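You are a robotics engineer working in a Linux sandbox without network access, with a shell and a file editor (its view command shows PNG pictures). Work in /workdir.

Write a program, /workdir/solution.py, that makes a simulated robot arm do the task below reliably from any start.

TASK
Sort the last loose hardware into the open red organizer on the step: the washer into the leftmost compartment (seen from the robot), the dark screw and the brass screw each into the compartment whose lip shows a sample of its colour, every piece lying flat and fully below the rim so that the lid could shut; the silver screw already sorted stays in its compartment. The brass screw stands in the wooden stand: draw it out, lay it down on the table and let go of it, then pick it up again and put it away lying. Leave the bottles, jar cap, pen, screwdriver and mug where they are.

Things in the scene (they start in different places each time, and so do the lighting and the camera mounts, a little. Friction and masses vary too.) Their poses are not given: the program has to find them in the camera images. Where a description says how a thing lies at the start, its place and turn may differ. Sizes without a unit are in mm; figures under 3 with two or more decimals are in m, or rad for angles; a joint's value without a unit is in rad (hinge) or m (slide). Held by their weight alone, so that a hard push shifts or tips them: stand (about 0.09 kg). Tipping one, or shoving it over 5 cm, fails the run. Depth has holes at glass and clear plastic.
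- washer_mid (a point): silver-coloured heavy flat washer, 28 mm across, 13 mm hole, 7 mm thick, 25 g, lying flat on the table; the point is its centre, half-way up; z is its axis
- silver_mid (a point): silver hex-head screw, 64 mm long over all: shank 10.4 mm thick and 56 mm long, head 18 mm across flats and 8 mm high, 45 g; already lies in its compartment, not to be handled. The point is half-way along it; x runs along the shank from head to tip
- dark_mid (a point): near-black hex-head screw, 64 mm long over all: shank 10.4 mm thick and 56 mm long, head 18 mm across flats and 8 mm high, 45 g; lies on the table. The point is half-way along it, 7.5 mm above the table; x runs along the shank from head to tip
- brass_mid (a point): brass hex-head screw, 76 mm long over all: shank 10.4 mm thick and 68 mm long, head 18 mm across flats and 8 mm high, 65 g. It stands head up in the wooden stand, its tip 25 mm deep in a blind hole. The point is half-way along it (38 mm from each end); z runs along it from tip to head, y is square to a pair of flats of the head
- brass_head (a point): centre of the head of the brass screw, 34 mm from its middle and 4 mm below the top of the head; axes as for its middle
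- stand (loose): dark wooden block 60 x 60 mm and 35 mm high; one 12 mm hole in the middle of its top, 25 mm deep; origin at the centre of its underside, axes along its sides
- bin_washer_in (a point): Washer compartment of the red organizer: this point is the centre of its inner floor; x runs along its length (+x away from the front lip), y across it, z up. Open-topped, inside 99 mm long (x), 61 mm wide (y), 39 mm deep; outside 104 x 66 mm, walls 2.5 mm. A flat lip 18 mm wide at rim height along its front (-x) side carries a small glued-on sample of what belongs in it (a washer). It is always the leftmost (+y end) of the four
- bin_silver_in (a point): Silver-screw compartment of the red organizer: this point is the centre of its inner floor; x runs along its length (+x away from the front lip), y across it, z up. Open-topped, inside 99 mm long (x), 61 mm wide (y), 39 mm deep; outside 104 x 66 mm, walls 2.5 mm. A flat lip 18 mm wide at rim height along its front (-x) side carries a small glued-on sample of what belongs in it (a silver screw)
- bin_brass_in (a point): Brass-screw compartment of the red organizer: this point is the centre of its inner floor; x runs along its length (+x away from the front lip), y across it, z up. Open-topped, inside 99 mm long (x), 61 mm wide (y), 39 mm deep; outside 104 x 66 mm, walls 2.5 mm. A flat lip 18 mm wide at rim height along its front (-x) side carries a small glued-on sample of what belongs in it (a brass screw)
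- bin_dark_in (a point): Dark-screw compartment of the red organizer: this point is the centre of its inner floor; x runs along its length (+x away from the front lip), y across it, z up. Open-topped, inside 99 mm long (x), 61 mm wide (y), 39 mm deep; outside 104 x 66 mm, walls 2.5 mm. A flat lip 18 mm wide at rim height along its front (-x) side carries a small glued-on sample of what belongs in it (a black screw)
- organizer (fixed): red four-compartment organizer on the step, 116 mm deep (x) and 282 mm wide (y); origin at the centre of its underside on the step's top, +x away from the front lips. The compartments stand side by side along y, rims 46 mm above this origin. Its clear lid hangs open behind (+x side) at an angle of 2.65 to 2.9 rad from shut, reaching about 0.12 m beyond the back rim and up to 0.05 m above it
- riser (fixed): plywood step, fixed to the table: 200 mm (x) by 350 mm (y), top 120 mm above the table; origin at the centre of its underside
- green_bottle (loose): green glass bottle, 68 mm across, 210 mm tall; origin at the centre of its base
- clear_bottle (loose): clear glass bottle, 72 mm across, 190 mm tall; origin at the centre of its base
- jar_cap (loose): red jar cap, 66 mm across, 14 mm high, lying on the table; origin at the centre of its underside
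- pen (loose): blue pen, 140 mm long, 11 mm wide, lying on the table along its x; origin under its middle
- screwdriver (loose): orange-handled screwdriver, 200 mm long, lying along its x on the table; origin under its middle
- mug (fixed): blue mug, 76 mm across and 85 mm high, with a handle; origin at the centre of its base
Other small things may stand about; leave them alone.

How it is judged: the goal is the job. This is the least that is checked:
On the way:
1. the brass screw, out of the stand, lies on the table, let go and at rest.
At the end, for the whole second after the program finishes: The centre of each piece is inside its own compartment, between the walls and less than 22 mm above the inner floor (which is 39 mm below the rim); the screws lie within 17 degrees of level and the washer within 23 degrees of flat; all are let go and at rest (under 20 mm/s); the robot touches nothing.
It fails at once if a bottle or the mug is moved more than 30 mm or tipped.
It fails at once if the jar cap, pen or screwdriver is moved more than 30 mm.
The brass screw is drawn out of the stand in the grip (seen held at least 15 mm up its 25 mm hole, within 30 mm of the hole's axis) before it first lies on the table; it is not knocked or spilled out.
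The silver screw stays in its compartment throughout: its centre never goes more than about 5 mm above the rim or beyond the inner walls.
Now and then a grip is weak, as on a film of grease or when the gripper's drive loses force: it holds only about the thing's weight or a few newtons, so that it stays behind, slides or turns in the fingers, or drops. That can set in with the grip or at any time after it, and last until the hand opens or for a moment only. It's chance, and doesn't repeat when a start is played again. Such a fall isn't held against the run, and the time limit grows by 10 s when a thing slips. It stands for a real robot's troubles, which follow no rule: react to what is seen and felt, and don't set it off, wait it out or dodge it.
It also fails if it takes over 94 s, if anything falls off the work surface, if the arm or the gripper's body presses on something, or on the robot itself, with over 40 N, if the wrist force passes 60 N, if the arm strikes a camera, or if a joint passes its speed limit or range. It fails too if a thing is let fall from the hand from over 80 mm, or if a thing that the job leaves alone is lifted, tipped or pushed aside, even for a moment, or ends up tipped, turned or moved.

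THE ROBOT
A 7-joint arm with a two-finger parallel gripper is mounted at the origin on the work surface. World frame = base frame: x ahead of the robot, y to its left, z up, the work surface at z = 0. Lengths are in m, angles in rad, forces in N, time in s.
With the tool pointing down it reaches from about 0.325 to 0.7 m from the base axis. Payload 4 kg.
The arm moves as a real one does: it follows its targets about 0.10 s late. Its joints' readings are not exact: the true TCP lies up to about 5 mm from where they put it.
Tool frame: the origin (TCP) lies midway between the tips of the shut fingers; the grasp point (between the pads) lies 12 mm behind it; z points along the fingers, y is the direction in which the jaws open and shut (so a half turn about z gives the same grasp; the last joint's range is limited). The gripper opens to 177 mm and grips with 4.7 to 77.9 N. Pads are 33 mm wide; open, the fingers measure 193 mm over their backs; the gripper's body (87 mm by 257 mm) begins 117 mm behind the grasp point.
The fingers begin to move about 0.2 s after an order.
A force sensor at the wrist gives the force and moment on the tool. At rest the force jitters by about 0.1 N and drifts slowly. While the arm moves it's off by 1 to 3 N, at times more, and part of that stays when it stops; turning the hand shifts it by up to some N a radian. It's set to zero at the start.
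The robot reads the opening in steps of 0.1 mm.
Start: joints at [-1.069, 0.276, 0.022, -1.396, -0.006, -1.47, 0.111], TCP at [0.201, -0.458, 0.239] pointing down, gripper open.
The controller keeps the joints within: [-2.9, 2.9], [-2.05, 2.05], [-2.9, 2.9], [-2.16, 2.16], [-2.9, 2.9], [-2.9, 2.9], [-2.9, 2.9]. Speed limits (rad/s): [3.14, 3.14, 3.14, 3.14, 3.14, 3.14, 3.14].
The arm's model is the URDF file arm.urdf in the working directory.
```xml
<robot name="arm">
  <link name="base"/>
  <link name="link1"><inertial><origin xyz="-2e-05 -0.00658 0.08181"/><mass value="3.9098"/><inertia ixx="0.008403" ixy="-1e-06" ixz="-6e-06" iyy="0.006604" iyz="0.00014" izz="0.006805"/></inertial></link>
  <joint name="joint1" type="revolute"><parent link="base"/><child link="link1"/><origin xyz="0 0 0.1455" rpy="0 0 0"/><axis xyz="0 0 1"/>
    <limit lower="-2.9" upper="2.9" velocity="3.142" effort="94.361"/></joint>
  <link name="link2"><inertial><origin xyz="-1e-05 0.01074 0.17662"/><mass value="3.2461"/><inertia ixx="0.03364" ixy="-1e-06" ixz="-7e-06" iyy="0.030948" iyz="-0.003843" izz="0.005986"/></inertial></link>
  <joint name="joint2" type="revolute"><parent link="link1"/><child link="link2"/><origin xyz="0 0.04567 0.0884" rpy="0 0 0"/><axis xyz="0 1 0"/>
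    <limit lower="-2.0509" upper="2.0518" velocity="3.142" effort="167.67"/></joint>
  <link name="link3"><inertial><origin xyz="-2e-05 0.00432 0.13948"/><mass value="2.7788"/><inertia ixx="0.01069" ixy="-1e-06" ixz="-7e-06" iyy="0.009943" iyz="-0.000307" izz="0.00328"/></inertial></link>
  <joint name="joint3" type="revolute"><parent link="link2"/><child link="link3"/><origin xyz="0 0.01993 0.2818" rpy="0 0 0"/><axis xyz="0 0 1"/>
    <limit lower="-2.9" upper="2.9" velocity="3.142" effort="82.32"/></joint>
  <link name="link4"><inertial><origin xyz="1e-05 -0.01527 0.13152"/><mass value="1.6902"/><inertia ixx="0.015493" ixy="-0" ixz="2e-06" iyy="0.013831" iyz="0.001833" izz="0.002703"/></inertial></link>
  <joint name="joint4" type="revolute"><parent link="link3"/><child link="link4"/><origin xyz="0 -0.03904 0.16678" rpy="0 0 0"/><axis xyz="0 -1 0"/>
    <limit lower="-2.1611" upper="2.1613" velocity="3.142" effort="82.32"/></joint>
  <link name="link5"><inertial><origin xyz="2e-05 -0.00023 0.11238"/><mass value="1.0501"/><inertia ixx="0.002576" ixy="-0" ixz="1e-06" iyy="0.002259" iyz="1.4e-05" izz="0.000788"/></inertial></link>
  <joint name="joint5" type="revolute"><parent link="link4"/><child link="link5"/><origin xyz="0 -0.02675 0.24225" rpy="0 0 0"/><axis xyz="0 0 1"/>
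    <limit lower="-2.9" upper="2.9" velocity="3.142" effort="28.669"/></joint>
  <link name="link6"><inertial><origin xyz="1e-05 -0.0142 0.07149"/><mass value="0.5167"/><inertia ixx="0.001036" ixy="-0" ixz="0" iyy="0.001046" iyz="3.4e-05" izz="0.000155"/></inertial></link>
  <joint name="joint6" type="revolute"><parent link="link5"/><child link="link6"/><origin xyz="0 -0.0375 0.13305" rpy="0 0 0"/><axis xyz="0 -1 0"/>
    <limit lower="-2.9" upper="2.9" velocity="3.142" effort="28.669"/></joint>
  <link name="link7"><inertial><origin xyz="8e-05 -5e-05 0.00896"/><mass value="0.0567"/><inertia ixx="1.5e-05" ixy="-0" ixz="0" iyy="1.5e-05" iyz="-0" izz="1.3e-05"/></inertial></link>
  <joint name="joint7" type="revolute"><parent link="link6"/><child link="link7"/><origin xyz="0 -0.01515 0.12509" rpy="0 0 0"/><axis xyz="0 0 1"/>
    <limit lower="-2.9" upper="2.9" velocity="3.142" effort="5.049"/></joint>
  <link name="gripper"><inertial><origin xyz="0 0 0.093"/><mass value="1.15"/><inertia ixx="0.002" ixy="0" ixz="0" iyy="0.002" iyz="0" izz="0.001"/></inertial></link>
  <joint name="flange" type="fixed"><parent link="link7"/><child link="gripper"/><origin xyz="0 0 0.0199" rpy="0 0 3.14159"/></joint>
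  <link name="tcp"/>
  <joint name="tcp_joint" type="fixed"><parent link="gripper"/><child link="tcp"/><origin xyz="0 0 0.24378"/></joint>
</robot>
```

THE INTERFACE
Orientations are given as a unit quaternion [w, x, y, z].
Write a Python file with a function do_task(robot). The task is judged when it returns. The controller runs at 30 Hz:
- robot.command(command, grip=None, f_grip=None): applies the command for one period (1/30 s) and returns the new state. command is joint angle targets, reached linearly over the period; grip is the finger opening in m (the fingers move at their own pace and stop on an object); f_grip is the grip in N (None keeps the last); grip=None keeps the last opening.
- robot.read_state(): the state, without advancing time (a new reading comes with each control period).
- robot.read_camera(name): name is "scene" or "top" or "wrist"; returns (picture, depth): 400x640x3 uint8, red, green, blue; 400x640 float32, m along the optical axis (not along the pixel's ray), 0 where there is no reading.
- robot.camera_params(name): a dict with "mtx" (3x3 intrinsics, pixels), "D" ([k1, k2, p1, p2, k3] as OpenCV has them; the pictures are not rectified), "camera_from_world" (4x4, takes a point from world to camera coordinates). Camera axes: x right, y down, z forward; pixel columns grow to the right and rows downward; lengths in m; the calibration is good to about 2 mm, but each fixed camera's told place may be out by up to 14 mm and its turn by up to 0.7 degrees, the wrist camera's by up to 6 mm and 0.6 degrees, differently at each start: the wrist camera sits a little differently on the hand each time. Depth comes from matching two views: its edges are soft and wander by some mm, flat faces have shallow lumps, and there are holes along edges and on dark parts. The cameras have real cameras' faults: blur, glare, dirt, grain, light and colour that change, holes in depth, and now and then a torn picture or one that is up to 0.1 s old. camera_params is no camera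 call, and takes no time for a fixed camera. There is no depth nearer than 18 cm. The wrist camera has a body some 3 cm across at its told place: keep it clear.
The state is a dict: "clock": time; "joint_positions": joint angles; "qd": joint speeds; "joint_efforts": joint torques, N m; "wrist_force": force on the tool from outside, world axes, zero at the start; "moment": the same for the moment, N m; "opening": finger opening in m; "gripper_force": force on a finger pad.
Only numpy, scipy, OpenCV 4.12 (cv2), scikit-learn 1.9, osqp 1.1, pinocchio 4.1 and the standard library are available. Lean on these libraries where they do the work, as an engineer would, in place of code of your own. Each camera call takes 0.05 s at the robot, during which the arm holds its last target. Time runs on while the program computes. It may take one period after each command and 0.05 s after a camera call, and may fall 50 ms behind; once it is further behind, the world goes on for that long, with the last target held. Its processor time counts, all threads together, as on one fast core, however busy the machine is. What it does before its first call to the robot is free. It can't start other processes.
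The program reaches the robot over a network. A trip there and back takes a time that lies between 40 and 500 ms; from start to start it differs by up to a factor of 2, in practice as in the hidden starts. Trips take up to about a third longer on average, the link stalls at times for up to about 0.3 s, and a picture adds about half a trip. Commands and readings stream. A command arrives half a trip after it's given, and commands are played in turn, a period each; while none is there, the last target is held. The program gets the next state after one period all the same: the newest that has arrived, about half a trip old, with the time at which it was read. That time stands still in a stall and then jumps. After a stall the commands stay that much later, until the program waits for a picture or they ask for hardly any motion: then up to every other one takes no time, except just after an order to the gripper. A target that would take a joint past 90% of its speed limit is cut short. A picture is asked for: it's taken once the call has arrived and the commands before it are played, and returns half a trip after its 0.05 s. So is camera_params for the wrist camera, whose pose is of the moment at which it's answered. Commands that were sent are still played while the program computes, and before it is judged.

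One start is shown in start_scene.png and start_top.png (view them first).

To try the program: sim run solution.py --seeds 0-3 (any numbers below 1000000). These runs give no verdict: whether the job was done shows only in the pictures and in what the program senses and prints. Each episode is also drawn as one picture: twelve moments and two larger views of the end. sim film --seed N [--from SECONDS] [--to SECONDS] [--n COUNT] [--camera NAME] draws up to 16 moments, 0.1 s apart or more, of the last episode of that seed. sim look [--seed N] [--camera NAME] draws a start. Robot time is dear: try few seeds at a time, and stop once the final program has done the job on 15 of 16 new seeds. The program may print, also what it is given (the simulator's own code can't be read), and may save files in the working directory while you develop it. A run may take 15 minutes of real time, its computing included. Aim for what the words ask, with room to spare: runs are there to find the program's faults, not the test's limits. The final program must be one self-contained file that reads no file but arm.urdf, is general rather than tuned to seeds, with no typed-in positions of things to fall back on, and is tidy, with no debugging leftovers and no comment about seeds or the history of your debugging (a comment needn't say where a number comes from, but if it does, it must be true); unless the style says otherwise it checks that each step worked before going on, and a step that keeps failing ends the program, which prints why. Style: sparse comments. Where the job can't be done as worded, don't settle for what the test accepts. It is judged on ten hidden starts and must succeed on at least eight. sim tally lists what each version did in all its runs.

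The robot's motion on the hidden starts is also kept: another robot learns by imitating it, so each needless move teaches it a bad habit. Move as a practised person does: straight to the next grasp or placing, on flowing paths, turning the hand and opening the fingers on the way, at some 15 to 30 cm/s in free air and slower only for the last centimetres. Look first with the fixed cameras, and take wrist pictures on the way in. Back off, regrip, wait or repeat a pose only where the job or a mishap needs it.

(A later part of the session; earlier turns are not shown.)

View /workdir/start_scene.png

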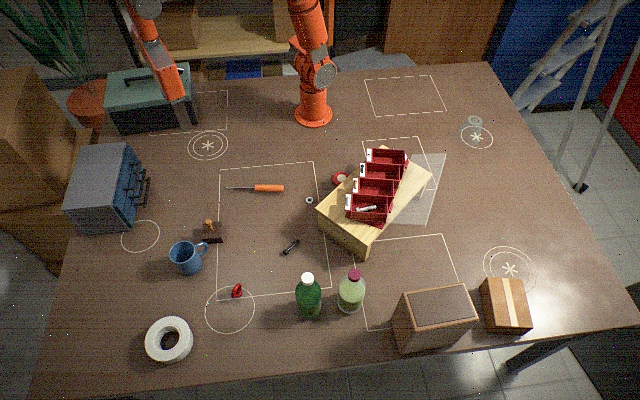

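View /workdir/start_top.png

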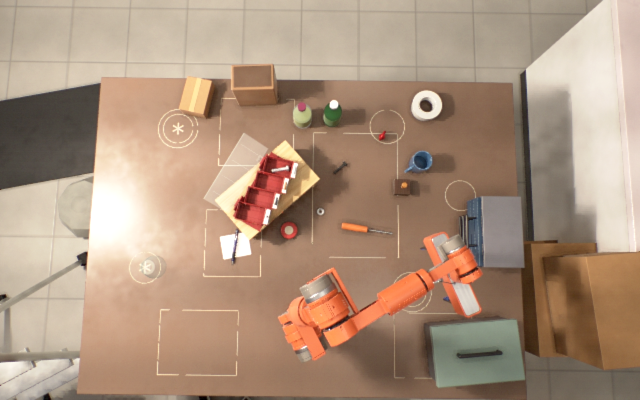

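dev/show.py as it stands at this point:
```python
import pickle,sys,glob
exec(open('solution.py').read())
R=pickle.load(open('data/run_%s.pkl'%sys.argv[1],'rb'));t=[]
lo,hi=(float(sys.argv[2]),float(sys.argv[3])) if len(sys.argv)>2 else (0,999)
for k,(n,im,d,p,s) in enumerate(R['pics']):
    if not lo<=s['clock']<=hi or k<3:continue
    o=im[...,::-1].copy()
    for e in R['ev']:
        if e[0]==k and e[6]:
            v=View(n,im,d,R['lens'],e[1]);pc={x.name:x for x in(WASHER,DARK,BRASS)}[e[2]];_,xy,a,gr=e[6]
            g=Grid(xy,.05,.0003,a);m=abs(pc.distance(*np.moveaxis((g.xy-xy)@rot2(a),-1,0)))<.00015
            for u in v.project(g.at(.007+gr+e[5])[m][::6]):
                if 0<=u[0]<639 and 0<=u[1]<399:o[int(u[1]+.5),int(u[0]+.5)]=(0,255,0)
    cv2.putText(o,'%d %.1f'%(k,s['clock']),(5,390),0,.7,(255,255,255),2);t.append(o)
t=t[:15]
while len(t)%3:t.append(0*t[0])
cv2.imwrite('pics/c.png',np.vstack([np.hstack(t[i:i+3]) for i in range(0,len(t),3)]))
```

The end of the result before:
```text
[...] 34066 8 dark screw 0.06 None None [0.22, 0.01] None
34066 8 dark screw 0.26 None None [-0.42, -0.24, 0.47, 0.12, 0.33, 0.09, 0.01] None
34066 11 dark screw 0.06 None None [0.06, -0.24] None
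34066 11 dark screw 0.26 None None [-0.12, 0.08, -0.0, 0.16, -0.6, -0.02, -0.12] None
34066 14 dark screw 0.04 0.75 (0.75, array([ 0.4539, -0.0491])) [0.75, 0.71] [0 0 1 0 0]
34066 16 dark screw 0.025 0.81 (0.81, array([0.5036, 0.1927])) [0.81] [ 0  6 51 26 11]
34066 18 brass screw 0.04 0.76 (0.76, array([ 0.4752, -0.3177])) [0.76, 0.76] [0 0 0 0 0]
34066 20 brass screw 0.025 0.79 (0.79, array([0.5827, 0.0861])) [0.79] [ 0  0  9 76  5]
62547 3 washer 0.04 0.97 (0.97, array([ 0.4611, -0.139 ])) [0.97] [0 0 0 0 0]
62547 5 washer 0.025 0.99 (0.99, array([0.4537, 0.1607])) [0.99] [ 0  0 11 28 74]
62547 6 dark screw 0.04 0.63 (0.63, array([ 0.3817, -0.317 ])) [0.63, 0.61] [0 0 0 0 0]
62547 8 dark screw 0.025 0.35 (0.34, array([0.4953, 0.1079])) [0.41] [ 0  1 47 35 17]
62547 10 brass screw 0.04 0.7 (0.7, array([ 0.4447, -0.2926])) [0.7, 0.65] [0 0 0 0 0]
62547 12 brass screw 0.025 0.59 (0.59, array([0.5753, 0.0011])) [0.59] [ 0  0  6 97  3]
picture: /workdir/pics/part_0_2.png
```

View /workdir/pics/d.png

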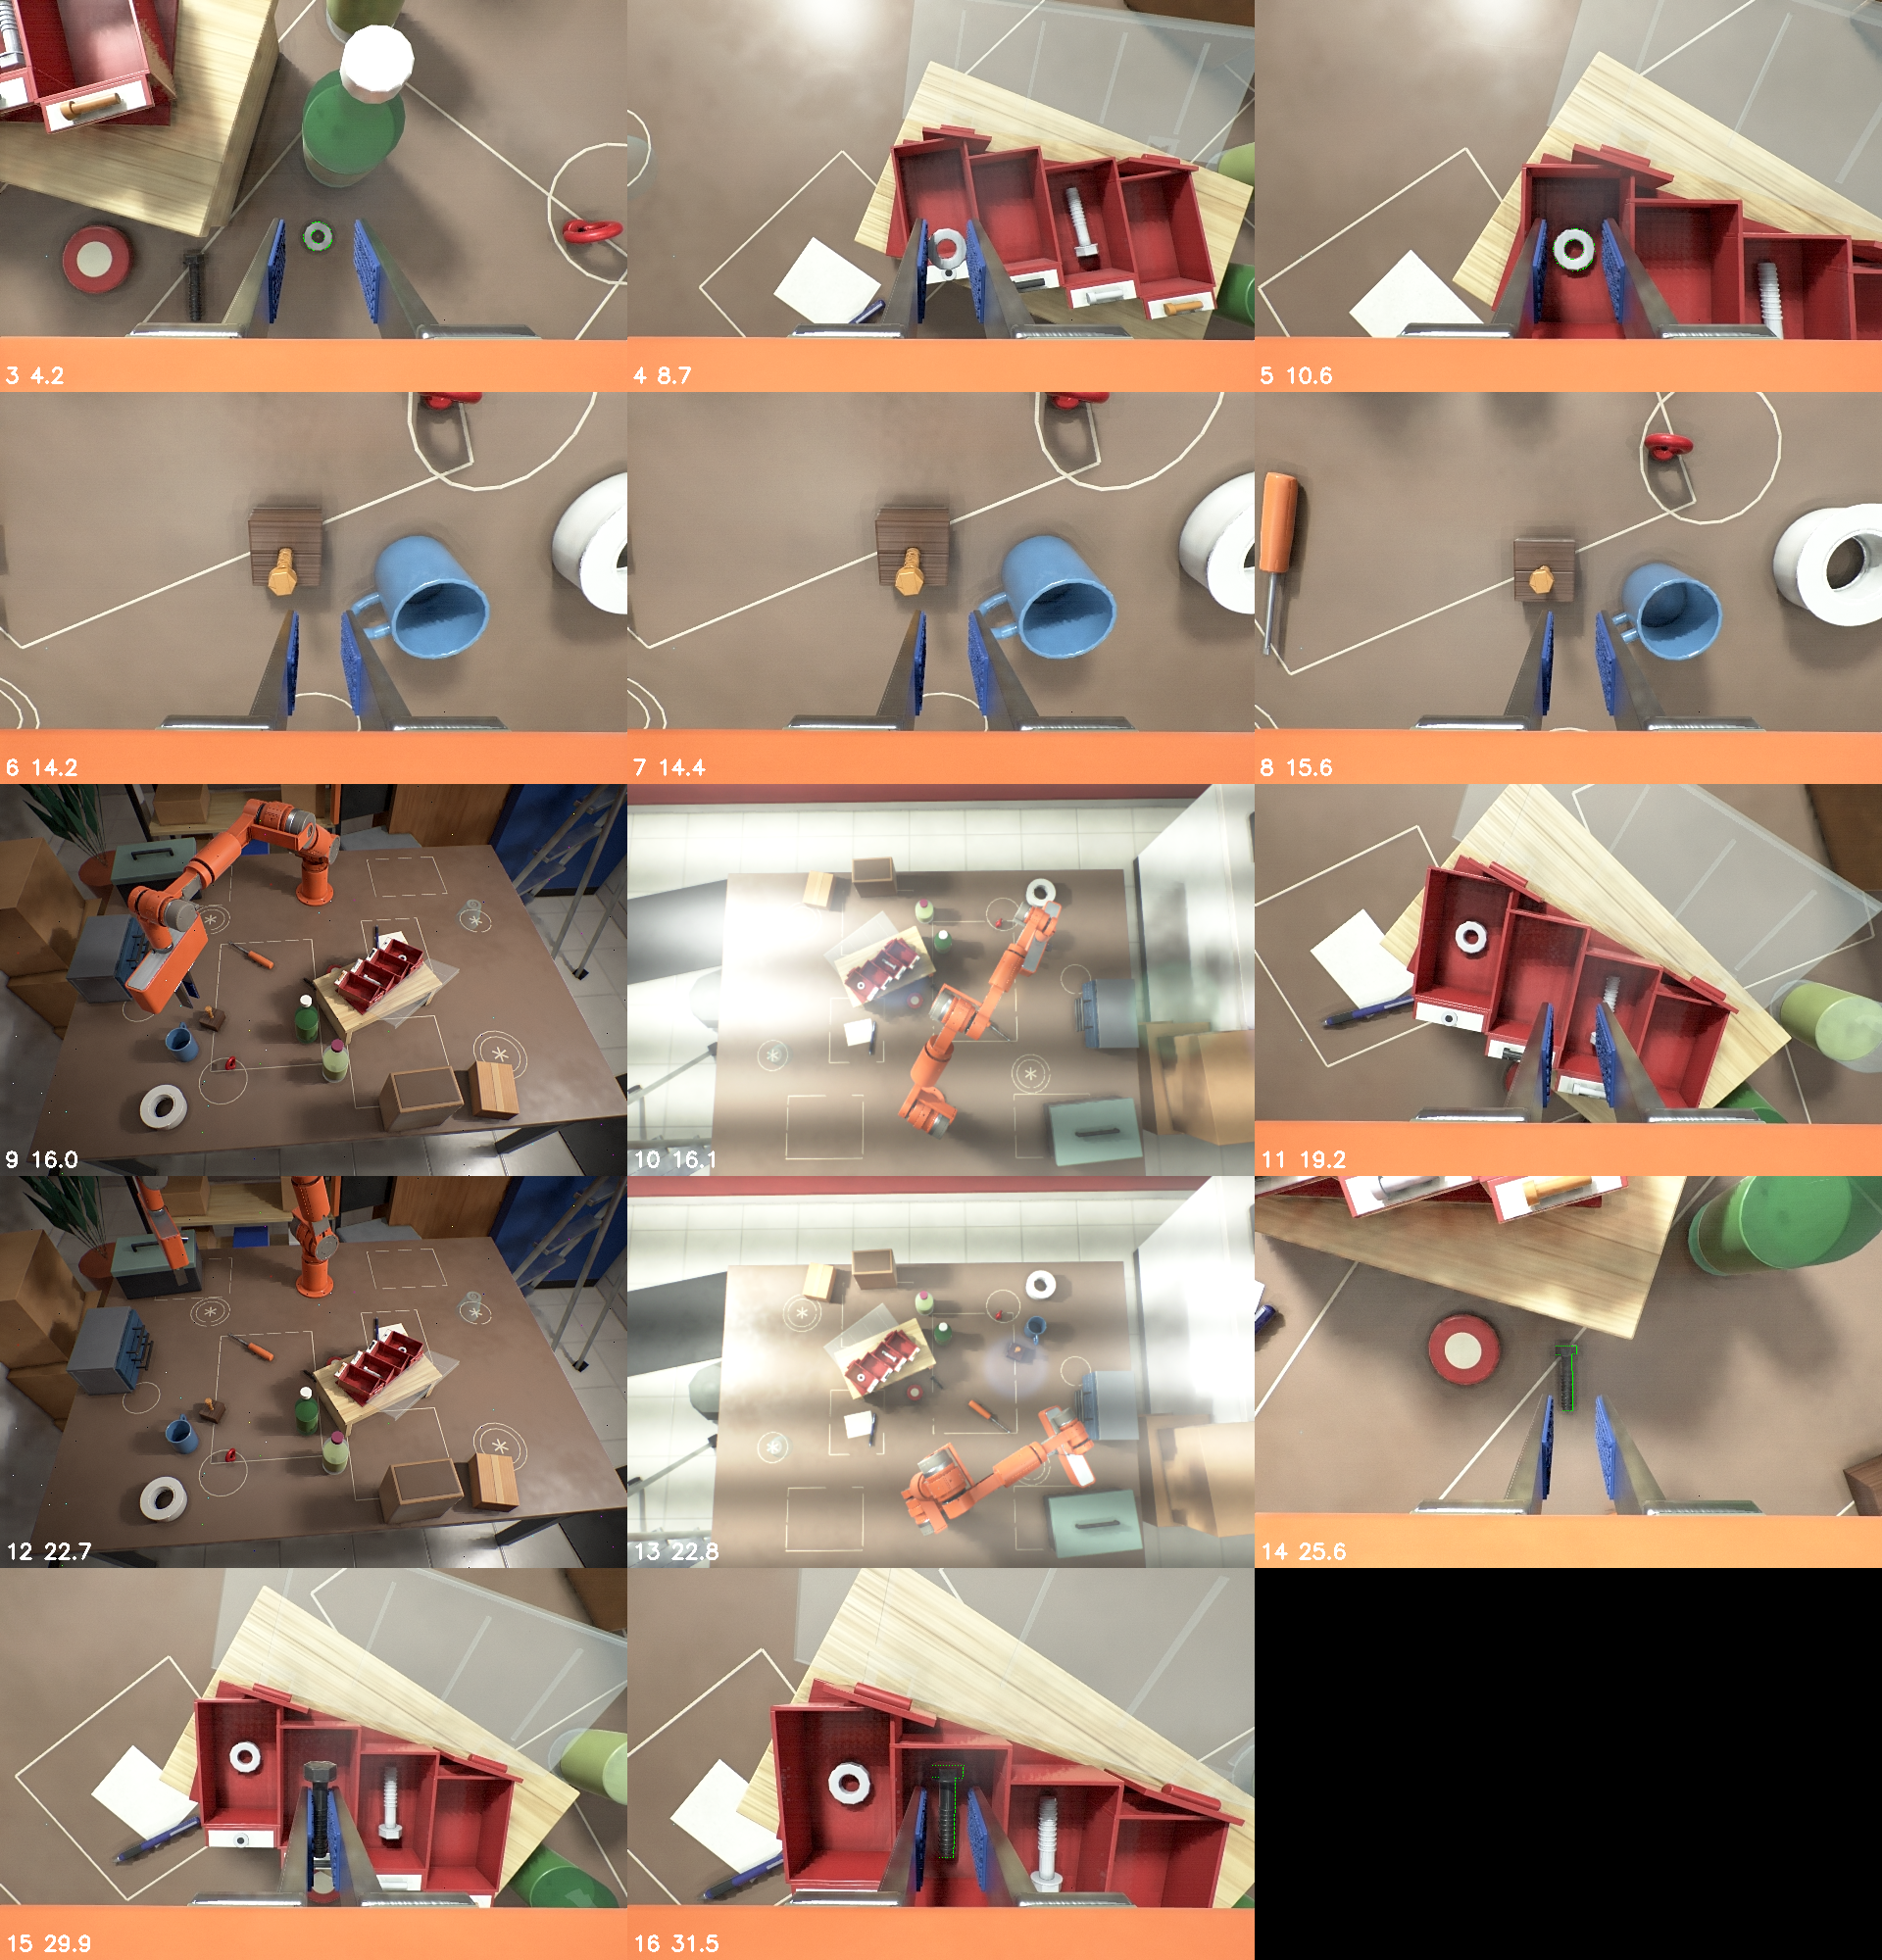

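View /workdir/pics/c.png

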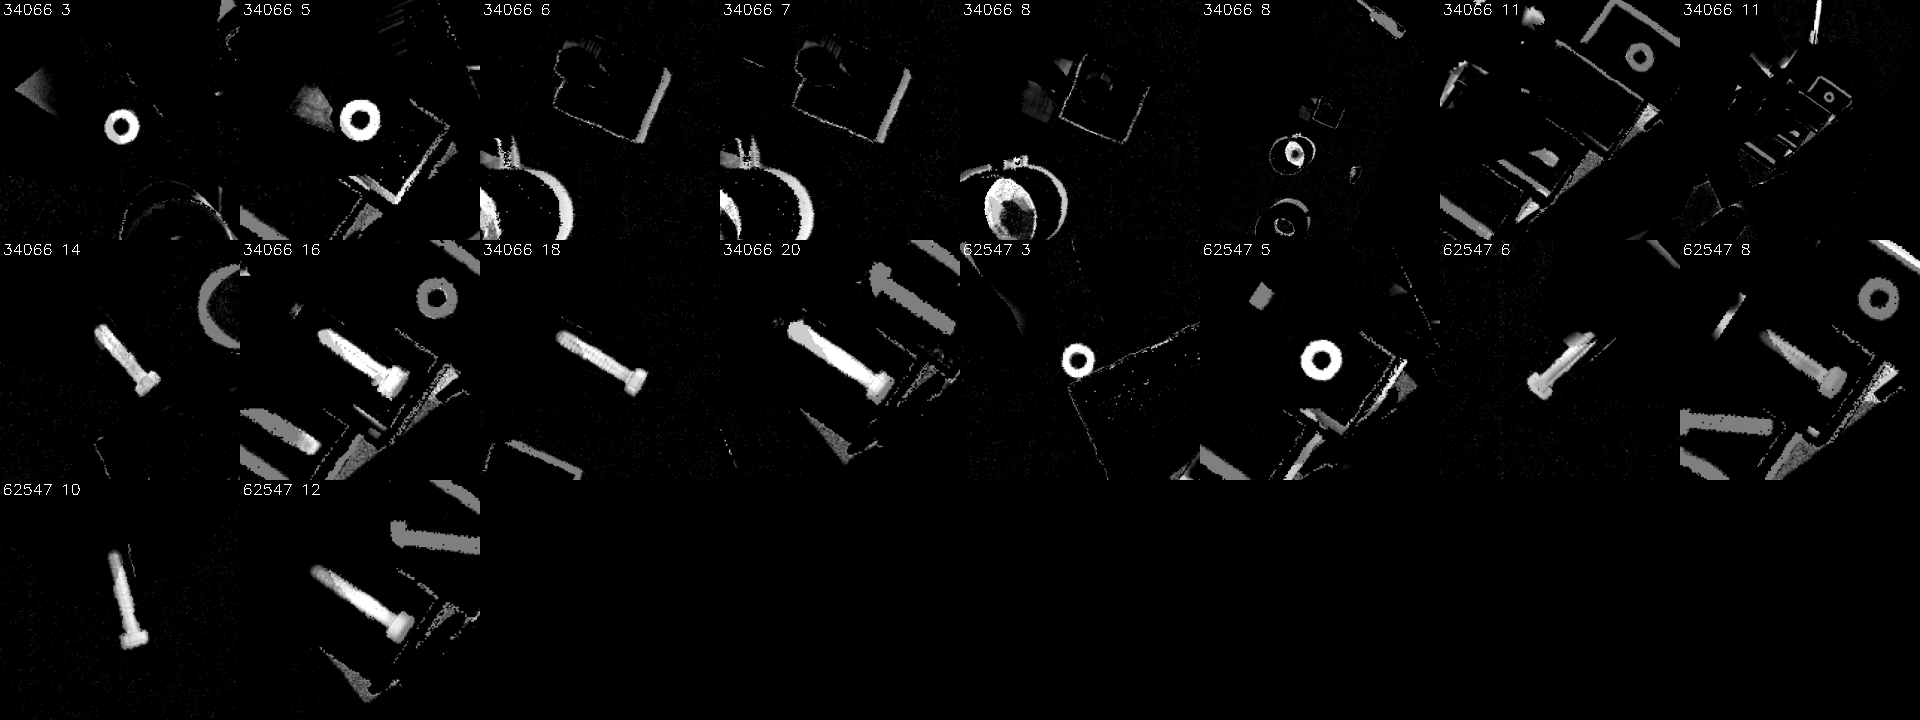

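View /workdir/pics/part_0_2.png

```bash
cd /workdir; cat > dev/trace.py <<'E'
import pickle,sys
exec(open('solution.py').read())
np.set_printoptions(precision=3,suppress=True,linewidth=200)
L=pickle.load(open('data/run_%s.pkl'%sys.argv[1],'rb'))['log'];lo,hi,st=float(sys.argv[2]),float(sys.argv[3]),int(sys.argv[4])
for i,(q,g,s) in enumerate(L):
    if lo<=s['clock']<=hi and i%st==0:
        T=fk(s['joint_positions']);v=np.linalg.norm(fk(q)[:3,3]-fk(L[i-1][0])[:3,3])*30
        print('%.2f'%s['clock'],T[:3,3],'yaw %.2f tilt %.2f v %.2f'%(np.arctan2(T[0,1],-T[1,1]),-np.arcsin(T[2,0]),v),'g %.3f o %.4f f %.1f'%(g,s['opening'],s['gripper_force']),s['wrist_force'].round(1))
E
python dev/trace.py 62547 0 40 6
```

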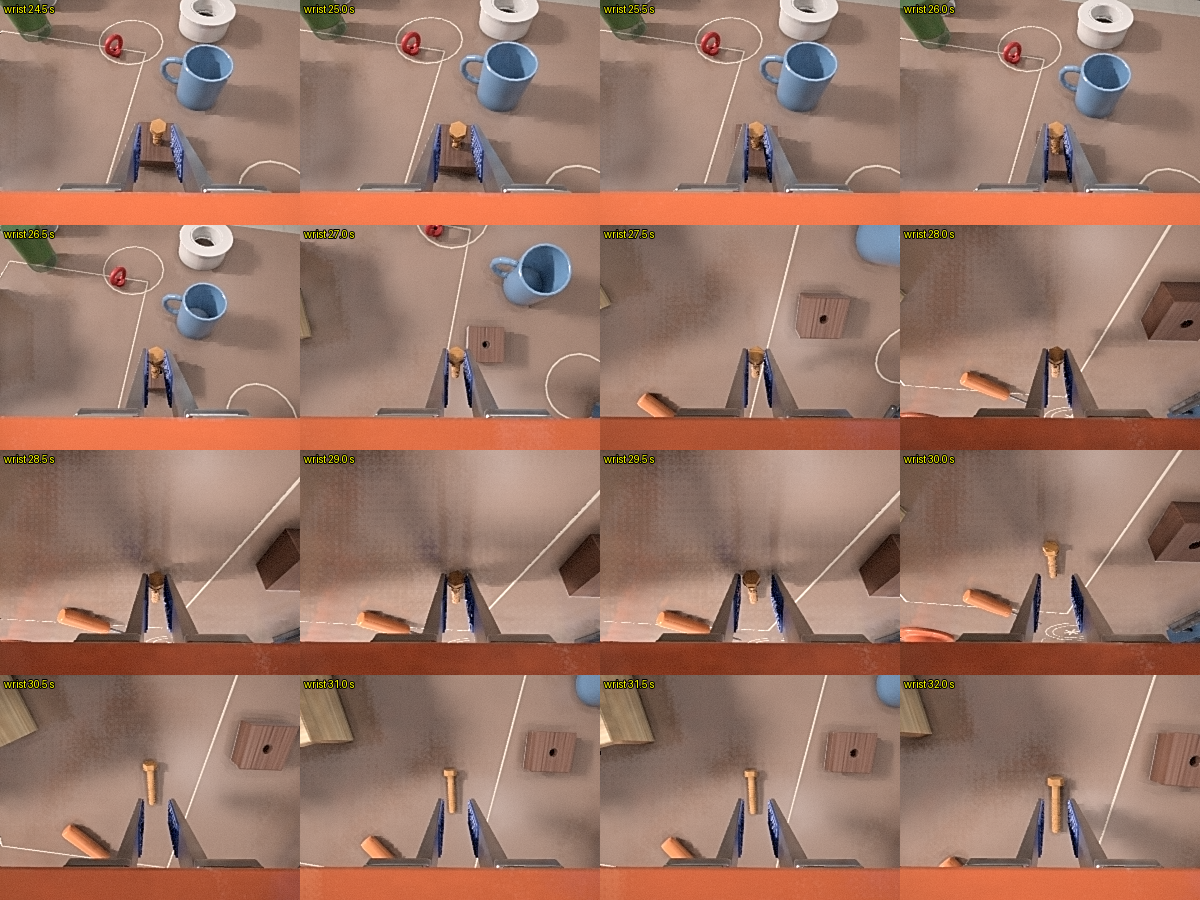

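```text
1.23 [ 0.203 -0.456  0.235] yaw -1.15 tilt 0.01 v 17.87 g 0.177 o 0.1774 f 0.0 [-0.  -0.2 -0.4]
1.43 [ 0.203 -0.455  0.232] yaw -1.15 tilt 0.01 v 0.13 g 0.177 o 0.1774 f 0.0 [-0.4 -1.9 -1.5]
1.63 [ 0.216 -0.438  0.226] yaw -1.07 tilt 0.00 v 0.26 g 0.046 o 0.1774 f 0.0 [ 0.  -0.6 -1.4]
1.83 [ 0.245 -0.404  0.213] yaw -0.90 tilt 0.00 v 0.26 g 0.046 o 0.1774 f 0.0 [ 1.3 -0.  -1.3]
2.03 [ 0.277 -0.365  0.198] yaw -0.70 tilt 0.00 v 0.26 g 0.046 o 0.1525 f 0.0 [-0.4  0.9 -0.6]
2.23 [ 0.308 -0.326  0.182] yaw -0.51 tilt 0.00 v 0.26 g 0.046 o 0.1128 f 0.0 [-0.7  0.9 -1.2]
2.42 [ 0.339 -0.288  0.168] yaw -0.32 tilt -0.00 v 0.26 g 0.046 o 0.0744 f 0.0 [-0.9  1.7  0.4]
2.63 [ 0.372 -0.248  0.153] yaw -0.12 tilt -0.00 v 0.26 g 0.046 o 0.0468 f 0.0 [-0.5 -1.3 -0.1]
2.83 [ 0.402 -0.21   0.138] yaw 0.06 tilt -0.00 v 0.26 g 0.046 o 0.0461 f 0.0 [-2.5 -0.2 -2.5]
3.02 [ 0.43 -0.17  0.12] yaw 0.26 tilt 0.00 v 0.16 g 0.046 o 0.0460 f 0.0 [ 0.1 -0.4 -0.8]
3.23 [ 0.454 -0.14   0.109] yaw 0.40 tilt 0.00 v 0.02 g 0.046 o 0.0460 f 0.0 [ 0.9 -1.1 -1.3]
3.43 [ 0.46  -0.136  0.107] yaw 0.42 tilt 0.00 v 0.00 g 0.046 o 0.0460 f 0.0 [ 0.1  0.3 -0.5]
3.77 [ 0.461 -0.137  0.107] yaw 0.42 tilt -0.00 v 0.03 g 0.046 o 0.0460 f 0.0 [-0.2  0.1 -0.3]
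3.97 [ 0.462 -0.138  0.103] yaw 0.42 tilt -0.00 v 0.21 g 0.046 o 0.0460 f 0.0 [0.5 0.6 0.9]
4.17 [ 0.463 -0.139  0.068] yaw 0.42 tilt -0.00 v 0.17 g 0.046 o 0.0460 f 0.0 [-2.8  0.6 -0. ]
4.38 [ 0.462 -0.139  0.029] yaw 0.42 tilt 0.00 v 0.08 g 0.046 o 0.0460 f 0.0 [-1.4 -0.1 -1.1]
4.58 [ 0.462 -0.139  0.011] yaw 0.42 tilt -0.00 v 0.03 g 0.046 o 0.0460 f 0.0 [ 0.1  0.5 -0.6]
4.73 [ 0.462 -0.139  0.004] yaw 0.42 tilt -0.00 v 0.01 g 0.046 o 0.0460 f 0.0 [ 0.7 -0.1  0.1]
4.97 [ 0.461 -0.139 -0.001] yaw 0.42 tilt -0.00 v 0.00 g 0.000 o 0.0460 f 0.0 [-0.1 -0.1 -0.6]
5.17 [ 0.461 -0.139 -0.001] yaw 0.42 tilt -0.00 v 0.00 g 0.000 o 0.0457 f 0.0 [-0.  -0.1 -0.5]
5.38 [ 0.461 -0.139 -0.001] yaw 0.42 tilt -0.00 v 0.00 g 0.000 o 0.0261 f 25.0 [ 0.   0.1 -0.2]
5.58 [ 0.461 -0.139 -0.001] yaw 0.42 tilt -0.00 v 0.05 g 0.000 o 0.0261 f 25.0 [-0.   0.1  0.1]
5.78 [ 0.461 -0.139 -0.001] yaw 0.42 tilt 0.00 v 0.11 g 0.000 o 0.0261 f 25.0 [ 1.  -0.5 -1.1]
5.97 [ 0.459 -0.139  0.015] yaw 0.42 tilt 0.01 v 0.20 g 0.000 o 0.0261 f 25.0 [-0.4  0.7 -1.6]
6.17 [ 0.46  -0.14   0.044] yaw 0.42 tilt 0.00 v 0.26 g 0.000 o 0.0261 f 25.0 [ 0.1  0.8 -1.2]
6.38 [ 0.46  -0.14   0.093] yaw 0.42 tilt 0.00 v 0.23 g 0.000 o 0.0261 f 25.0 [-0.3  1.2 -0.9]
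6.58 [ 0.459 -0.138  0.136] yaw 0.42 tilt 0.00 v 0.29 g 0.000 o 0.0261 f 25.0 [ 0.9 -1.2 -2.2]
6.78 [ 0.455 -0.098  0.17 ] yaw 0.48 tilt 0.00 v 0.29 g 0.000 o 0.0261 f 25.0 [ 0.9  0.8 -1.1]
6.97 [ 0.452 -0.04   0.191] yaw 0.57 tilt -0.00 v 0.29 g 0.000 o 0.0261 f 25.0 [-0.9 -1.4 -1.3]
7.17 [0.446 0.016 0.206] yaw 0.65 tilt -0.00 v 0.27 g 0.000 o 0.0261 f 25.0 [ 1.3 -0.4 -0.7]
7.38 [0.441 0.073 0.218] yaw 0.73 tilt -0.00 v 0.10 g 0.000 o 0.0261 f 25.0 [-0.8  0.5  0.2]
7.58 [0.437 0.114 0.226] yaw 0.79 tilt -0.01 v 0.00 g 0.000 o 0.0261 f 25.0 [0.7 0.7 0.4]
7.78 [0.435 0.124 0.227] yaw 0.81 tilt -0.00 v 0.00 g 0.000 o 0.0261 f 25.0 [-0.3  0.5 -1. ]
8.09 [0.435 0.125 0.226] yaw 0.81 tilt -0.00 v 0.00 g 0.000 o 0.0261 f 25.0 [-0.1  0.2 -0.3]
8.29 [0.434 0.126 0.226] yaw 0.82 tilt 0.00 v 0.13 g 0.000 o 0.0261 f 25.0 [-0.6  0.  -0.6]
8.50 [0.444 0.139 0.218] yaw 0.89 tilt 0.00 v 0.15 g 0.000 o 0.0261 f 25.0 [ 0.5 -1.9 -0.4]
8.69 [0.455 0.162 0.196] yaw 0.98 tilt -0.01 v 0.19 g 0.000 o 0.0261 f 25.0 [ 1.2 -0.4 -0.7]
8.90 [0.455 0.163 0.16 ] yaw 0.99 tilt -0.00 v 0.08 g 0.000 o 0.0261 f 25.0 [-0.   0.5 -0.8]
9.10 [0.454 0.162 0.14 ] yaw 0.99 tilt -0.00 v 0.04 g 0.000 o 0.0261 f 25.0 [-0.4 -0.3 -1. ]
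9.30 [0.454 0.161 0.13 ] yaw 0.99 tilt -0.00 v 0.01 g 0.000 o 0.0261 f 25.0 [ 0.3 -0.2 -0.8]
9.50 [0.454 0.161 0.126] yaw 0.99 tilt -0.00 v 0.00 g 0.037 o 0.0261 f 25.0 [-0.2 -0.2 -0.9]
9.62 [0.454 0.161 0.126] yaw 0.98 tilt -0.00 v 0.00 g 0.037 o 0.0261 f 25.0 [-0.3 -0.  -0.7]
10.13 [0.454 0.16  0.126] yaw 0.98 tilt 0.00 v 0.03 g 0.037 o 0.0370 f 0.0 [-0.2  0.  -0.4]
10.33 [0.452 0.158 0.128] yaw 0.98 tilt 0.01 v 0.09 g 0.037 o 0.0370 f 0.0 [ 0.1 -0.3 -1.8]
10.53 [0.453 0.159 0.147] yaw 0.98 tilt 0.00 v 0.17 g 0.037 o 0.0370 f 0.0 [ 0.1  0.9 -1.7]
10.72 [0.454 0.159 0.178] yaw 0.98 tilt 0.00 v 0.10 g 0.028 o 0.0370 f 0.0 [-0.2  1.2 -0.4]
10.93 [0.454 0.152 0.203] yaw 0.96 tilt -0.00 v 0.21 g 0.028 o 0.0311 f 0.0 [-0.1  0.9  0.9]
11.12 [0.449 0.118 0.208] yaw 0.82 tilt -0.00 v 0.26 g 0.028 o 0.0284 f 0.0 [-0.9  1.2  0.5]
11.33 [0.441 0.064 0.205] yaw 0.62 tilt -0.00 v 0.26 g 0.028 o 0.0284 f 0.0 [-2.5 -0.8 -1.7]
11.53 [0.433 0.012 0.198] yaw 0.43 tilt -0.00 v 0.26 g 0.028 o 0.0284 f 0.0 [ 0.5  0.1 -0.6]
11.73 [ 0.425 -0.038  0.19 ] yaw 0.23 tilt -0.00 v 0.26 g 0.028 o 0.0284 f 0.0 [0.1 2.  0.1]
11.93 [ 0.418 -0.088  0.183] yaw 0.04 tilt -0.00 v 0.26 g 0.028 o 0.0284 f 0.0 [ 0.7 -0.1  1.7]
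12.13 [ 0.41  -0.139  0.173] yaw -0.15 tilt -0.01 v 0.26 g 0.028 o 0.0284 f 0.0 [ 1.7  0.2 -2.1]
12.32 [ 0.399 -0.184  0.162] yaw -0.33 tilt 0.00 v 0.26 g 0.028 o 0.0284 f 0.0 [0.7 0.3 0. ]
12.53 [ 0.391 -0.239  0.149] yaw -0.54 tilt 0.00 v 0.26 g 0.028 o 0.0284 f 0.0 [ 0.6 -0.8 -2.2]
12.73 [ 0.384 -0.288  0.133] yaw -0.72 tilt 0.00 v 0.15 g 0.028 o 0.0284 f 0.0 [ 2.2 -0.5  0.5]
12.93 [ 0.377 -0.322  0.115] yaw -0.84 tilt -0.00 v 0.01 g 0.028 o 0.0284 f 0.0 [-1.1 -1.3 -0.8]
13.13 [ 0.384 -0.321  0.109] yaw -0.84 tilt -0.00 v 0.00 g 0.028 o 0.0284 f 0.0 [ 1.   0.6 -0.2]
13.52 [ 0.383 -0.321  0.107] yaw -0.84 tilt -0.00 v 0.00 g 0.028 o 0.0284 f 0.0 [-0.1 -0.1 -0.4]
13.72 [ 0.382 -0.322  0.106] yaw -0.84 tilt -0.00 v 0.15 g 0.028 o 0.0284 f 0.0 [-0.2 -0.5  0.3]
13.92 [ 0.383 -0.321  0.082] yaw -0.82 tilt -0.00 v 0.22 g 0.028 o 0.0284 f 0.0 [0.5 0.3 1.4]
14.12 [ 0.383 -0.319  0.038] yaw -0.81 tilt 0.00 v 0.10 g 0.028 o 0.0284 f 0.0 [ 1.3  0.2 -0.9]
14.32 [ 0.383 -0.319  0.014] yaw -0.81 tilt 0.00 v 0.04 g 0.028 o 0.0284 f 0.0 [ 0.7  0.5 -1.2]
14.52 [ 0.384 -0.319  0.004] yaw -0.81 tilt -0.00 v 0.02 g 0.028 o 0.0284 f 0.0 [-0.2 -0.2 -1.1]
14.72 [ 0.384 -0.319 -0.001] yaw -0.81 tilt 0.00 v 0.00 g 0.000 o 0.0284 f 0.0 [ 0.2  0.  -0.7]
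14.92 [ 0.384 -0.319 -0.001] yaw -0.81 tilt -0.00 v 0.00 g 0.000 o 0.0261 f 0.0 [-0.1 -0.1 -0.6]
15.12 [ 0.384 -0.319 -0.001] yaw -0.81 tilt -0.00 v 0.00 g 0.000 o 0.0099 f 25.0 [-0.1  0.1 -0.5]
15.32 [ 0.384 -0.319 -0.001] yaw -0.81 tilt -0.00 v 0.05 g 0.000 o 0.0099 f 25.0 [-0.   0.1 -0.5]
15.51 [ 0.38  -0.317  0.004] yaw -0.81 tilt 0.01 v 0.11 g 0.000 o 0.0099 f 25.0 [-1.4  1.1 -1.2]
15.72 [ 0.382 -0.319  0.028] yaw -0.81 tilt 0.00 v 0.10 g 0.000 o 0.0099 f 25.0 [ 1.1  0.6 -1. ]
15.92 [ 0.384 -0.317  0.052] yaw -0.80 tilt -0.00 v 0.21 g 0.000 o 0.0099 f 25.0 [ 0.1  0.5 -0.8]
16.12 [ 0.394 -0.288  0.073] yaw -0.67 tilt -0.01 v 0.26 g 0.000 o 0.0099 f 25.0 [-1.2  0.3 -2. ]
16.32 [ 0.407 -0.243  0.098] yaw -0.49 tilt -0.01 v 0.26 g 0.000 o 0.0099 f 25.0 [ 0.1 -0.1  0.2]
16.52 [ 0.415 -0.196  0.121] yaw -0.29 tilt 0.00 v 0.26 g 0.000 o 0.0099 f 25.0 [-0.1 -1.8 -0.4]
16.72 [ 0.427 -0.149  0.145] yaw -0.10 tilt 0.00 v 0.26 g 0.000 o 0.0099 f 25.0 [-1.7 -1.4 -0.8]
16.79 [ 0.431 -0.132  0.154] yaw -0.03 tilt 0.00 v 0.26 g 0.000 o 0.0099 f 25.0 [-1.1 -0.9 -1.2]
17.12 [ 0.44  -0.093  0.178] yaw 0.15 tilt 0.01 v 0.26 g 0.000 o 0.0099 f 25.0 [-1.6 -1.8 -2.4]
17.32 [ 0.456 -0.042  0.2  ] yaw 0.35 tilt -0.00 v 0.26 g 0.000 o 0.0099 f 25.0 [1.6 1.8 0.3]
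17.52 [0.467 0.004 0.222] yaw 0.54 tilt -0.00 v 0.25 g 0.000 o 0.0099 f 25.0 [-0.1  0.5 -1.1]
17.72 [0.479 0.052 0.237] yaw 0.74 tilt -0.00 v 0.14 g 0.000 o 0.0099 f 25.0 [-0.2 -0.9 -1.5]
17.92 [0.491 0.095 0.237] yaw 0.92 tilt -0.00 v 0.04 g 0.000 o 0.0099 f 25.0 [ 0.3 -0.4  0.2]
18.12 [0.496 0.11  0.219] yaw 0.98 tilt -0.00 v 0.00 g 0.000 o 0.0099 f 25.0 [ 0.5  1.  -1.7]
18.45 [0.496 0.11  0.212] yaw 0.98 tilt -0.00 v 0.00 g 0.000 o 0.0099 f 25.0 [-0.1  0.4 -0.8]
18.65 [0.496 0.11  0.21 ] yaw 0.98 tilt -0.00 v 0.15 g 0.000 o 0.0099 f 25.0 [-0.1  0.1  0.2]
18.84 [0.497 0.111 0.186] yaw 0.98 tilt -0.00 v 0.15 g 0.000 o 0.0099 f 25.0 [ 1.4  0.5 -1.1]
18.97 [0.496 0.11  0.163] yaw 0.98 tilt 0.00 v 0.07 g 0.000 o 0.0099 f 25.0 [ 0.   0.8 -2.7]
19.24 [0.497 0.11  0.145] yaw 0.98 tilt 0.00 v 0.03 g 0.000 o 0.0099 f 25.0 [-0.3 -0.6  0.8]
19.45 [0.496 0.11  0.133] yaw 0.98 tilt 0.00 v 0.00 g 0.000 o 0.0099 f 25.0 [-0.3  0.4 -1.6]
19.65 [0.497 0.11  0.126] yaw 0.98 tilt 0.00 v 0.00 g 0.028 o 0.0099 f 25.0 [ 0.1 -0.1 -1.2]
19.85 [0.497 0.11  0.125] yaw 0.98 tilt -0.00 v 0.00 g 0.028 o 0.0107 f 0.0 [-0.2 -0.1 -0.7]
20.38 [0.497 0.11  0.125] yaw 0.98 tilt -0.00 v 0.01 g 0.028 o 0.0279 f 0.0 [-0.1  0.1 -0.7]
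20.57 [0.497 0.11  0.125] yaw 0.98 tilt 0.00 v 0.06 g 0.028 o 0.0279 f 0.0 [-0.1  0.1 -0.9]
20.77 [0.495 0.109 0.135] yaw 0.98 tilt 0.01 v 0.13 g 0.028 o 0.0279 f 0.0 [ 0.2  0.7 -1. ]
20.98 [0.496 0.109 0.16 ] yaw 0.98 tilt 0.00 v 0.18 g 0.036 o 0.0279 f 0.0 [ 0.9 -0.3 -0.3]
21.18 [0.498 0.109 0.193] yaw 0.98 tilt -0.00 v 0.13 g 0.036 o 0.0279 f 0.0 [-1.   1.4  0.6]
21.38 [0.498 0.089 0.204] yaw 0.95 tilt -0.03 v 0.27 g 0.036 o 0.0357 f 0.0 [-0.4  2.2  0.3]
21.56 [0.495 0.043 0.203] yaw 0.88 tilt -0.09 v 0.27 g 0.036 o 0.0360 f 0.0 [-0.4  0.1 -1.5]
21.77 [ 0.493 -0.012  0.198] yaw 0.81 tilt -0.16 v 0.27 g 0.036 o 0.0360 f 0.0 [-0.6 -1.   0.5]
21.98 [ 0.492 -0.068  0.191] yaw 0.73 tilt -0.24 v 0.27 g 0.036 o 0.0360 f 0.0 [ 0.2 -1.9 -0.1]
22.18 [ 0.491 -0.122  0.186] yaw 0.65 tilt -0.31 v 0.27 g 0.036 o 0.0360 f 0.0 [ 0.2 -0.6  1.6]
22.38 [ 0.489 -0.177  0.179] yaw 0.58 tilt -0.38 v 0.27 g 0.036 o 0.0360 f 0.0 [ 1.  -2.1  0.9]
22.57 [ 0.485 -0.227  0.169] yaw 0.50 tilt -0.45 v 0.27 g 0.036 o 0.0360 f 0.0 [ 0.6 -0.7 -0.6]
22.77 [ 0.484 -0.281  0.16 ] yaw 0.43 tilt -0.52 v 0.27 g 0.036 o 0.0360 f 0.0 [-2.3 -0.1 -0.4]
22.98 [ 0.483 -0.337  0.152] yaw 0.35 tilt -0.60 v 0.27 g 0.036 o 0.0360 f 0.0 [-1.3 -1.3 -2.3]
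23.18 [ 0.482 -0.391  0.143] yaw 0.27 tilt -0.67 v 0.18 g 0.036 o 0.0360 f 0.0 [ 0.4  0.3 -0.4]
23.38 [ 0.476 -0.436  0.136] yaw 0.20 tilt -0.72 v 0.03 g 0.036 o 0.0360 f 0.0 [-0.7 -0.2 -0.3]
23.57 [ 0.48  -0.444  0.134] yaw 0.19 tilt -0.74 v 0.00 g 0.036 o 0.0360 f 0.0 [-0.  -0.3 -0. ]
23.90 [ 0.485 -0.441  0.134] yaw 0.20 tilt -0.74 v 0.06 g 0.036 o 0.0360 f 0.0 [-0.4  0.1  0.2]
24.11 [ 0.488 -0.445  0.127] yaw 0.19 tilt -0.74 v 0.22 g 0.036 o 0.0360 f 0.0 [0.3 0.2 0.7]
24.31 [ 0.515 -0.436  0.101] yaw 0.19 tilt -0.74 v 0.11 g 0.036 o 0.0360 f 0.0 [ 0.1 -0.5 -0.9]
24.51 [ 0.532 -0.43   0.081] yaw 0.20 tilt -0.74 v 0.05 g 0.036 o 0.0360 f 0.0 [-0.3 -0.5 -0.6]
24.71 [ 0.539 -0.428  0.071] yaw 0.19 tilt -0.74 v 0.03 g 0.036 o 0.0360 f 0.0 [-0.6 -0.8 -1. ]
24.90 [ 0.542 -0.428  0.066] yaw 0.19 tilt -0.74 v 0.00 g 0.000 o 0.0360 f 0.0 [ 0.2  0.4 -0.4]
25.06 [ 0.543 -0.429  0.066] yaw 0.19 tilt -0.74 v 0.00 g 0.000 o 0.0360 f 0.0 [-0.2 -0.  -0.5]
25.31 [ 0.543 -0.429  0.066] yaw 0.19 tilt -0.74 v 0.00 g 0.000 o 0.0179 f 25.0 [-0.1  0.2 -0.6]
25.56 [ 0.543 -0.429  0.066] yaw 0.19 tilt -0.74 v 0.04 g 0.000 o 0.0179 f 25.0 [-0.3 -0.1 -0.3]
25.76 [ 0.543 -0.429  0.067] yaw 0.19 tilt -0.74 v 0.11 g 0.000 o 0.0179 f 25.0 [ 0.7 -0.6 -1.9]
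25.96 [ 0.543 -0.429  0.083] yaw 0.19 tilt -0.74 v 0.18 g 0.000 o 0.0179 f 25.0 [-0.1 -0.6 -1.3]
26.14 [ 0.543 -0.43   0.111] yaw 0.19 tilt -0.74 v 0.06 g 0.000 o 0.0179 f 25.0 [-0.8  0.6 -1.8]
26.35 [ 0.539 -0.43   0.135] yaw 0.18 tilt -0.71 v 0.10 g 0.000 o 0.0179 f 25.0 [ 0.2  0.  -1.2]
26.56 [ 0.533 -0.416  0.137] yaw 0.18 tilt -0.59 v 0.11 g 0.000 o 0.0179 f 25.0 [-1.7 -1.4 -0.5]
26.76 [ 0.522 -0.409  0.131] yaw 0.18 tilt -0.46 v 0.11 g 0.000 o 0.0179 f 25.0 [-0.2 -1.6 -0.9]
26.96 [ 0.52  -0.385  0.125] yaw 0.18 tilt -0.29 v 0.12 g 0.000 o 0.0179 f 25.0 [-1.5 -1.1 -2.1]
27.16 [ 0.51  -0.369  0.113] yaw 0.18 tilt -0.10 v 0.12 g 0.000 o 0.0179 f 25.0 [ 0.8  0.1 -0.8]
27.36 [ 0.501 -0.353  0.1  ] yaw 0.18 tilt 0.08 v 0.12 g 0.000 o 0.0179 f 25.0 [-1.1  1.4 -1.6]
27.56 [ 0.493 -0.336  0.086] yaw 0.18 tilt 0.26 v 0.12 g 0.000 o 0.0179 f 25.0 [-0.2 -0.8 -1.4]
27.76 [ 0.483 -0.319  0.071] yaw 0.18 tilt 0.44 v 0.09 g 0.000 o 0.0179 f 25.0 [-0.3  0.8 -1. ]
27.96 [ 0.475 -0.302  0.055] yaw 0.18 tilt 0.62 v 0.10 g 0.000 o 0.0179 f 25.0 [ 0.6  0.4 -2.2]
28.15 [ 0.47  -0.291  0.042] yaw 0.19 tilt 0.72 v 0.05 g 0.000 o 0.0179 f 25.0 [-0.4 -0.2 -1.7]
28.36 [ 0.469 -0.292  0.025] yaw 0.19 tilt 0.73 v 0.01 g 0.000 o 0.0179 f 25.0 [ 0.2 -0.5 -0.3]
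28.55 [ 0.468 -0.293  0.014] yaw 0.19 tilt 0.74 v 0.00 g 0.000 o 0.0179 f 25.0 [ 0.   0.3 -1.1]
28.75 [ 0.468 -0.292  0.01 ] yaw 0.19 tilt 0.74 v 0.00 g 0.036 o 0.0179 f 25.0 [ 0.2  0.2 -1. ]
28.95 [ 0.467 -0.292  0.009] yaw 0.19 tilt 0.74 v 0.00 g 0.036 o 0.0179 f 25.0 [ 0.1  0.1 -0.5]
29.16 [ 0.467 -0.292  0.009] yaw 0.19 tilt 0.74 v 0.00 g 0.036 o 0.0351 f 0.0 [ 0.1  0.1 -0.3]
29.35 [ 0.467 -0.292  0.009] yaw 0.19 tilt 0.74 v 0.08 g 0.036 o 0.0360 f 0.0 [ 0.2 -0.  -0.2]
29.56 [ 0.466 -0.292  0.01 ] yaw 0.19 tilt 0.74 v 0.13 g 0.036 o 0.0360 f 0.0 [ 0.2  0.7 -1.1]
29.76 [ 0.466 -0.291  0.03 ] yaw 0.19 tilt 0.74 v 0.05 g 0.036 o 0.0360 f 0.0 [-1.3  0.6 -1. ]
29.96 [ 0.468 -0.292  0.052] yaw 0.19 tilt 0.73 v 0.08 g 0.028 o 0.0360 f 0.0 [-0.3 -0.4 -0.4]
30.16 [ 0.465 -0.293  0.063] yaw 0.19 tilt 0.62 v 0.07 g 0.028 o 0.0360 f 0.0 [-0.9 -0.1 -0.4]
30.36 [ 0.461 -0.295  0.079] yaw 0.19 tilt 0.43 v 0.07 g 0.028 o 0.0286 f 0.0 [-0.1 -0.8  0.2]
30.56 [ 0.457 -0.296  0.094] yaw 0.20 tilt 0.24 v 0.03 g 0.028 o 0.0284 f 0.0 [ 0.3 -0.3 -0.8]
30.63 [ 0.455 -0.296  0.099] yaw 0.20 tilt 0.17 v 0.00 g 0.028 o 0.0284 f 0.0 [-1.  -0.2 -0.2]
30.96 [ 0.449 -0.297  0.109] yaw 0.19 tilt 0.01 v 0.00 g 0.028 o 0.0284 f 0.0 [-0.6 -0.5  0.1]
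31.45 [ 0.451 -0.295  0.107] yaw 0.19 tilt -0.00 v 0.06 g 0.028 o 0.0284 f 0.0 [ 0.1  0.1 -0.4]
31.66 [ 0.451 -0.295  0.099] yaw 0.21 tilt -0.00 v 0.24 g 0.028 o 0.0284 f 0.0 [ 0.7 -1.   2.2]
31.84 [ 0.449 -0.292  0.062] yaw 0.23 tilt -0.00 v 0.15 g 0.028 o 0.0284 f 0.0 [-0.  -0.2 -1.3]
32.05 [ 0.448 -0.291  0.025] yaw 0.24 tilt -0.00 v 0.07 g 0.028 o 0.0284 f 0.0 [-0.2  0.7 -0.8]
32.25 [ 0.449 -0.292  0.009] yaw 0.24 tilt -0.00 v 0.03 g 0.028 o 0.0284 f 0.0 [-0.3  0.2 -0.7]
32.45 [ 0.45  -0.291  0.001] yaw 0.24 tilt -0.00 v 0.00 g 0.028 o 0.0284 f 0.0 [-0.5  0.4 -0.6]
32.64 [ 0.45  -0.291 -0.001] yaw 0.24 tilt -0.00 v 0.00 g 0.000 o 0.0284 f 0.0 [-0.4  0.  -0.6]
32.85 [ 0.45  -0.291 -0.001] yaw 0.24 tilt -0.00 v 0.00 g 0.000 o 0.0100 f 10.7 [-0.6 -0.1 -0.3]
33.05 [ 0.45  -0.291 -0.001] yaw 0.24 tilt -0.00 v 0.02 g 0.000 o 0.0099 f 25.0 [-0.3  0.1  0.1]
33.25 [ 0.45  -0.291 -0.001] yaw 0.24 tilt -0.00 v 0.09 g 0.000 o 0.0099 f 25.0 [-0.2 -0.1 -0. ]
33.45 [ 0.447 -0.29   0.011] yaw 0.24 tilt 0.01 v 0.15 g 0.000 o 0.0099 f 25.0 [-0.3 -0.2 -0.8]
33.65 [ 0.449 -0.292  0.038] yaw 0.24 tilt 0.00 v 0.16 g 0.000 o 0.0099 f 25.0 [-0.8  0.4 -1.1]
33.85 [ 0.451 -0.284  0.06 ] yaw 0.26 tilt 0.00 v 0.29 g 0.000 o 0.0099 f 25.0 [-3.  -1.5 -2.1]
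34.05 [ 0.47  -0.244  0.09 ] yaw 0.36 tilt 0.00 v 0.29 g 0.000 o 0.0099 f 25.0 [0.4 0.1 0.6]
34.25 [ 0.489 -0.2    0.124] yaw 0.46 tilt 0.00 v 0.29 g 0.000 o 0.0099 f 25.0 [ 2.3 -1.3 -0.6]
34.45 [ 0.507 -0.156  0.157] yaw 0.57 tilt 0.00 v 0.29 g 0.000 o 0.0099 f 25.0 [ 0.3 -0.7 -1.2]
34.65 [ 0.527 -0.115  0.187] yaw 0.67 tilt -0.00 v 0.29 g 0.000 o 0.0099 f 25.0 [ 0.9  2.7 -0.3]
34.85 [ 0.54  -0.081  0.214] yaw 0.76 tilt -0.00 v 0.24 g 0.000 o 0.0099 f 25.0 [-0.4 -2.2  0. ]
35.04 [ 0.561 -0.033  0.237] yaw 0.88 tilt -0.01 v 0.13 g 0.000 o 0.0099 f 25.0 [-1.1 -0.1 -1.8]
35.24 [0.574 0.002 0.235] yaw 0.96 tilt -0.01 v 0.03 g 0.000 o 0.0099 f 25.0 [ 0.7  0.1 -1.9]
35.45 [0.579 0.009 0.215] yaw 0.98 tilt -0.00 v 0.00 g 0.000 o 0.0099 f 25.0 [-0.8  1.7 -2.1]
35.77 [0.578 0.007 0.211] yaw 0.98 tilt -0.00 v 0.03 g 0.000 o 0.0099 f 25.0 [ 0.2  0.1 -1.1]
35.98 [0.579 0.007 0.206] yaw 0.98 tilt -0.00 v 0.20 g 0.000 o 0.0099 f 25.0 [-0.1  0.1  0.5]
36.18 [0.579 0.007 0.173] yaw 0.98 tilt 0.00 v 0.12 g 0.000 o 0.0099 f 25.0 [-0.1  1.5 -1.1]
36.38 [0.578 0.007 0.145] yaw 0.98 tilt 0.00 v 0.05 g 0.000 o 0.0099 f 25.0 [-0.4  0.5 -1.8]
36.58 [0.579 0.006 0.133] yaw 0.98 tilt 0.00 v 0.03 g 0.000 o 0.0099 f 25.0 [ 0.   0.3 -1.5]
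36.77 [0.579 0.006 0.127] yaw 0.98 tilt -0.00 v 0.00 g 0.028 o 0.0099 f 25.0 [-0.   0.3 -1.5]
36.98 [0.579 0.006 0.126] yaw 0.98 tilt -0.00 v 0.00 g 0.028 o 0.0099 f 25.0 [-0.1  0.1 -1.2]
37.33 [0.579 0.006 0.126] yaw 0.98 tilt -0.00 v 0.00 g 0.028 o 0.0279 f 0.0 [ 0.   0.3 -0.4]
37.52 [0.579 0.006 0.126] yaw 0.98 tilt -0.00 v 0.08 g 0.028 o 0.0279 f 0.0 [ 0.1  0.4 -0.3]
37.59 [0.577 0.005 0.127] yaw 0.98 tilt 0.00 v 0.14 g 0.028 o 0.0279 f 0.0 [-0.  -0.5 -0.6]
37.92 [0.578 0.005 0.142] yaw 0.98 tilt 0.00 v 0.17 g 0.028 o 0.0279 f 0.0 [-0.8 -0.4 -1.5]
38.12 [0.579 0.005 0.171] yaw 0.98 tilt 0.00 v 0.01 g 0.028 o 0.0279 f 0.0 [ 0.6  0.1 -1.1]
38.33 [0.579 0.005 0.201] yaw 0.98 tilt -0.00 v 0.00 g 0.028 o 0.0279 f 0.0 [-1.   0.6  1.1]
```

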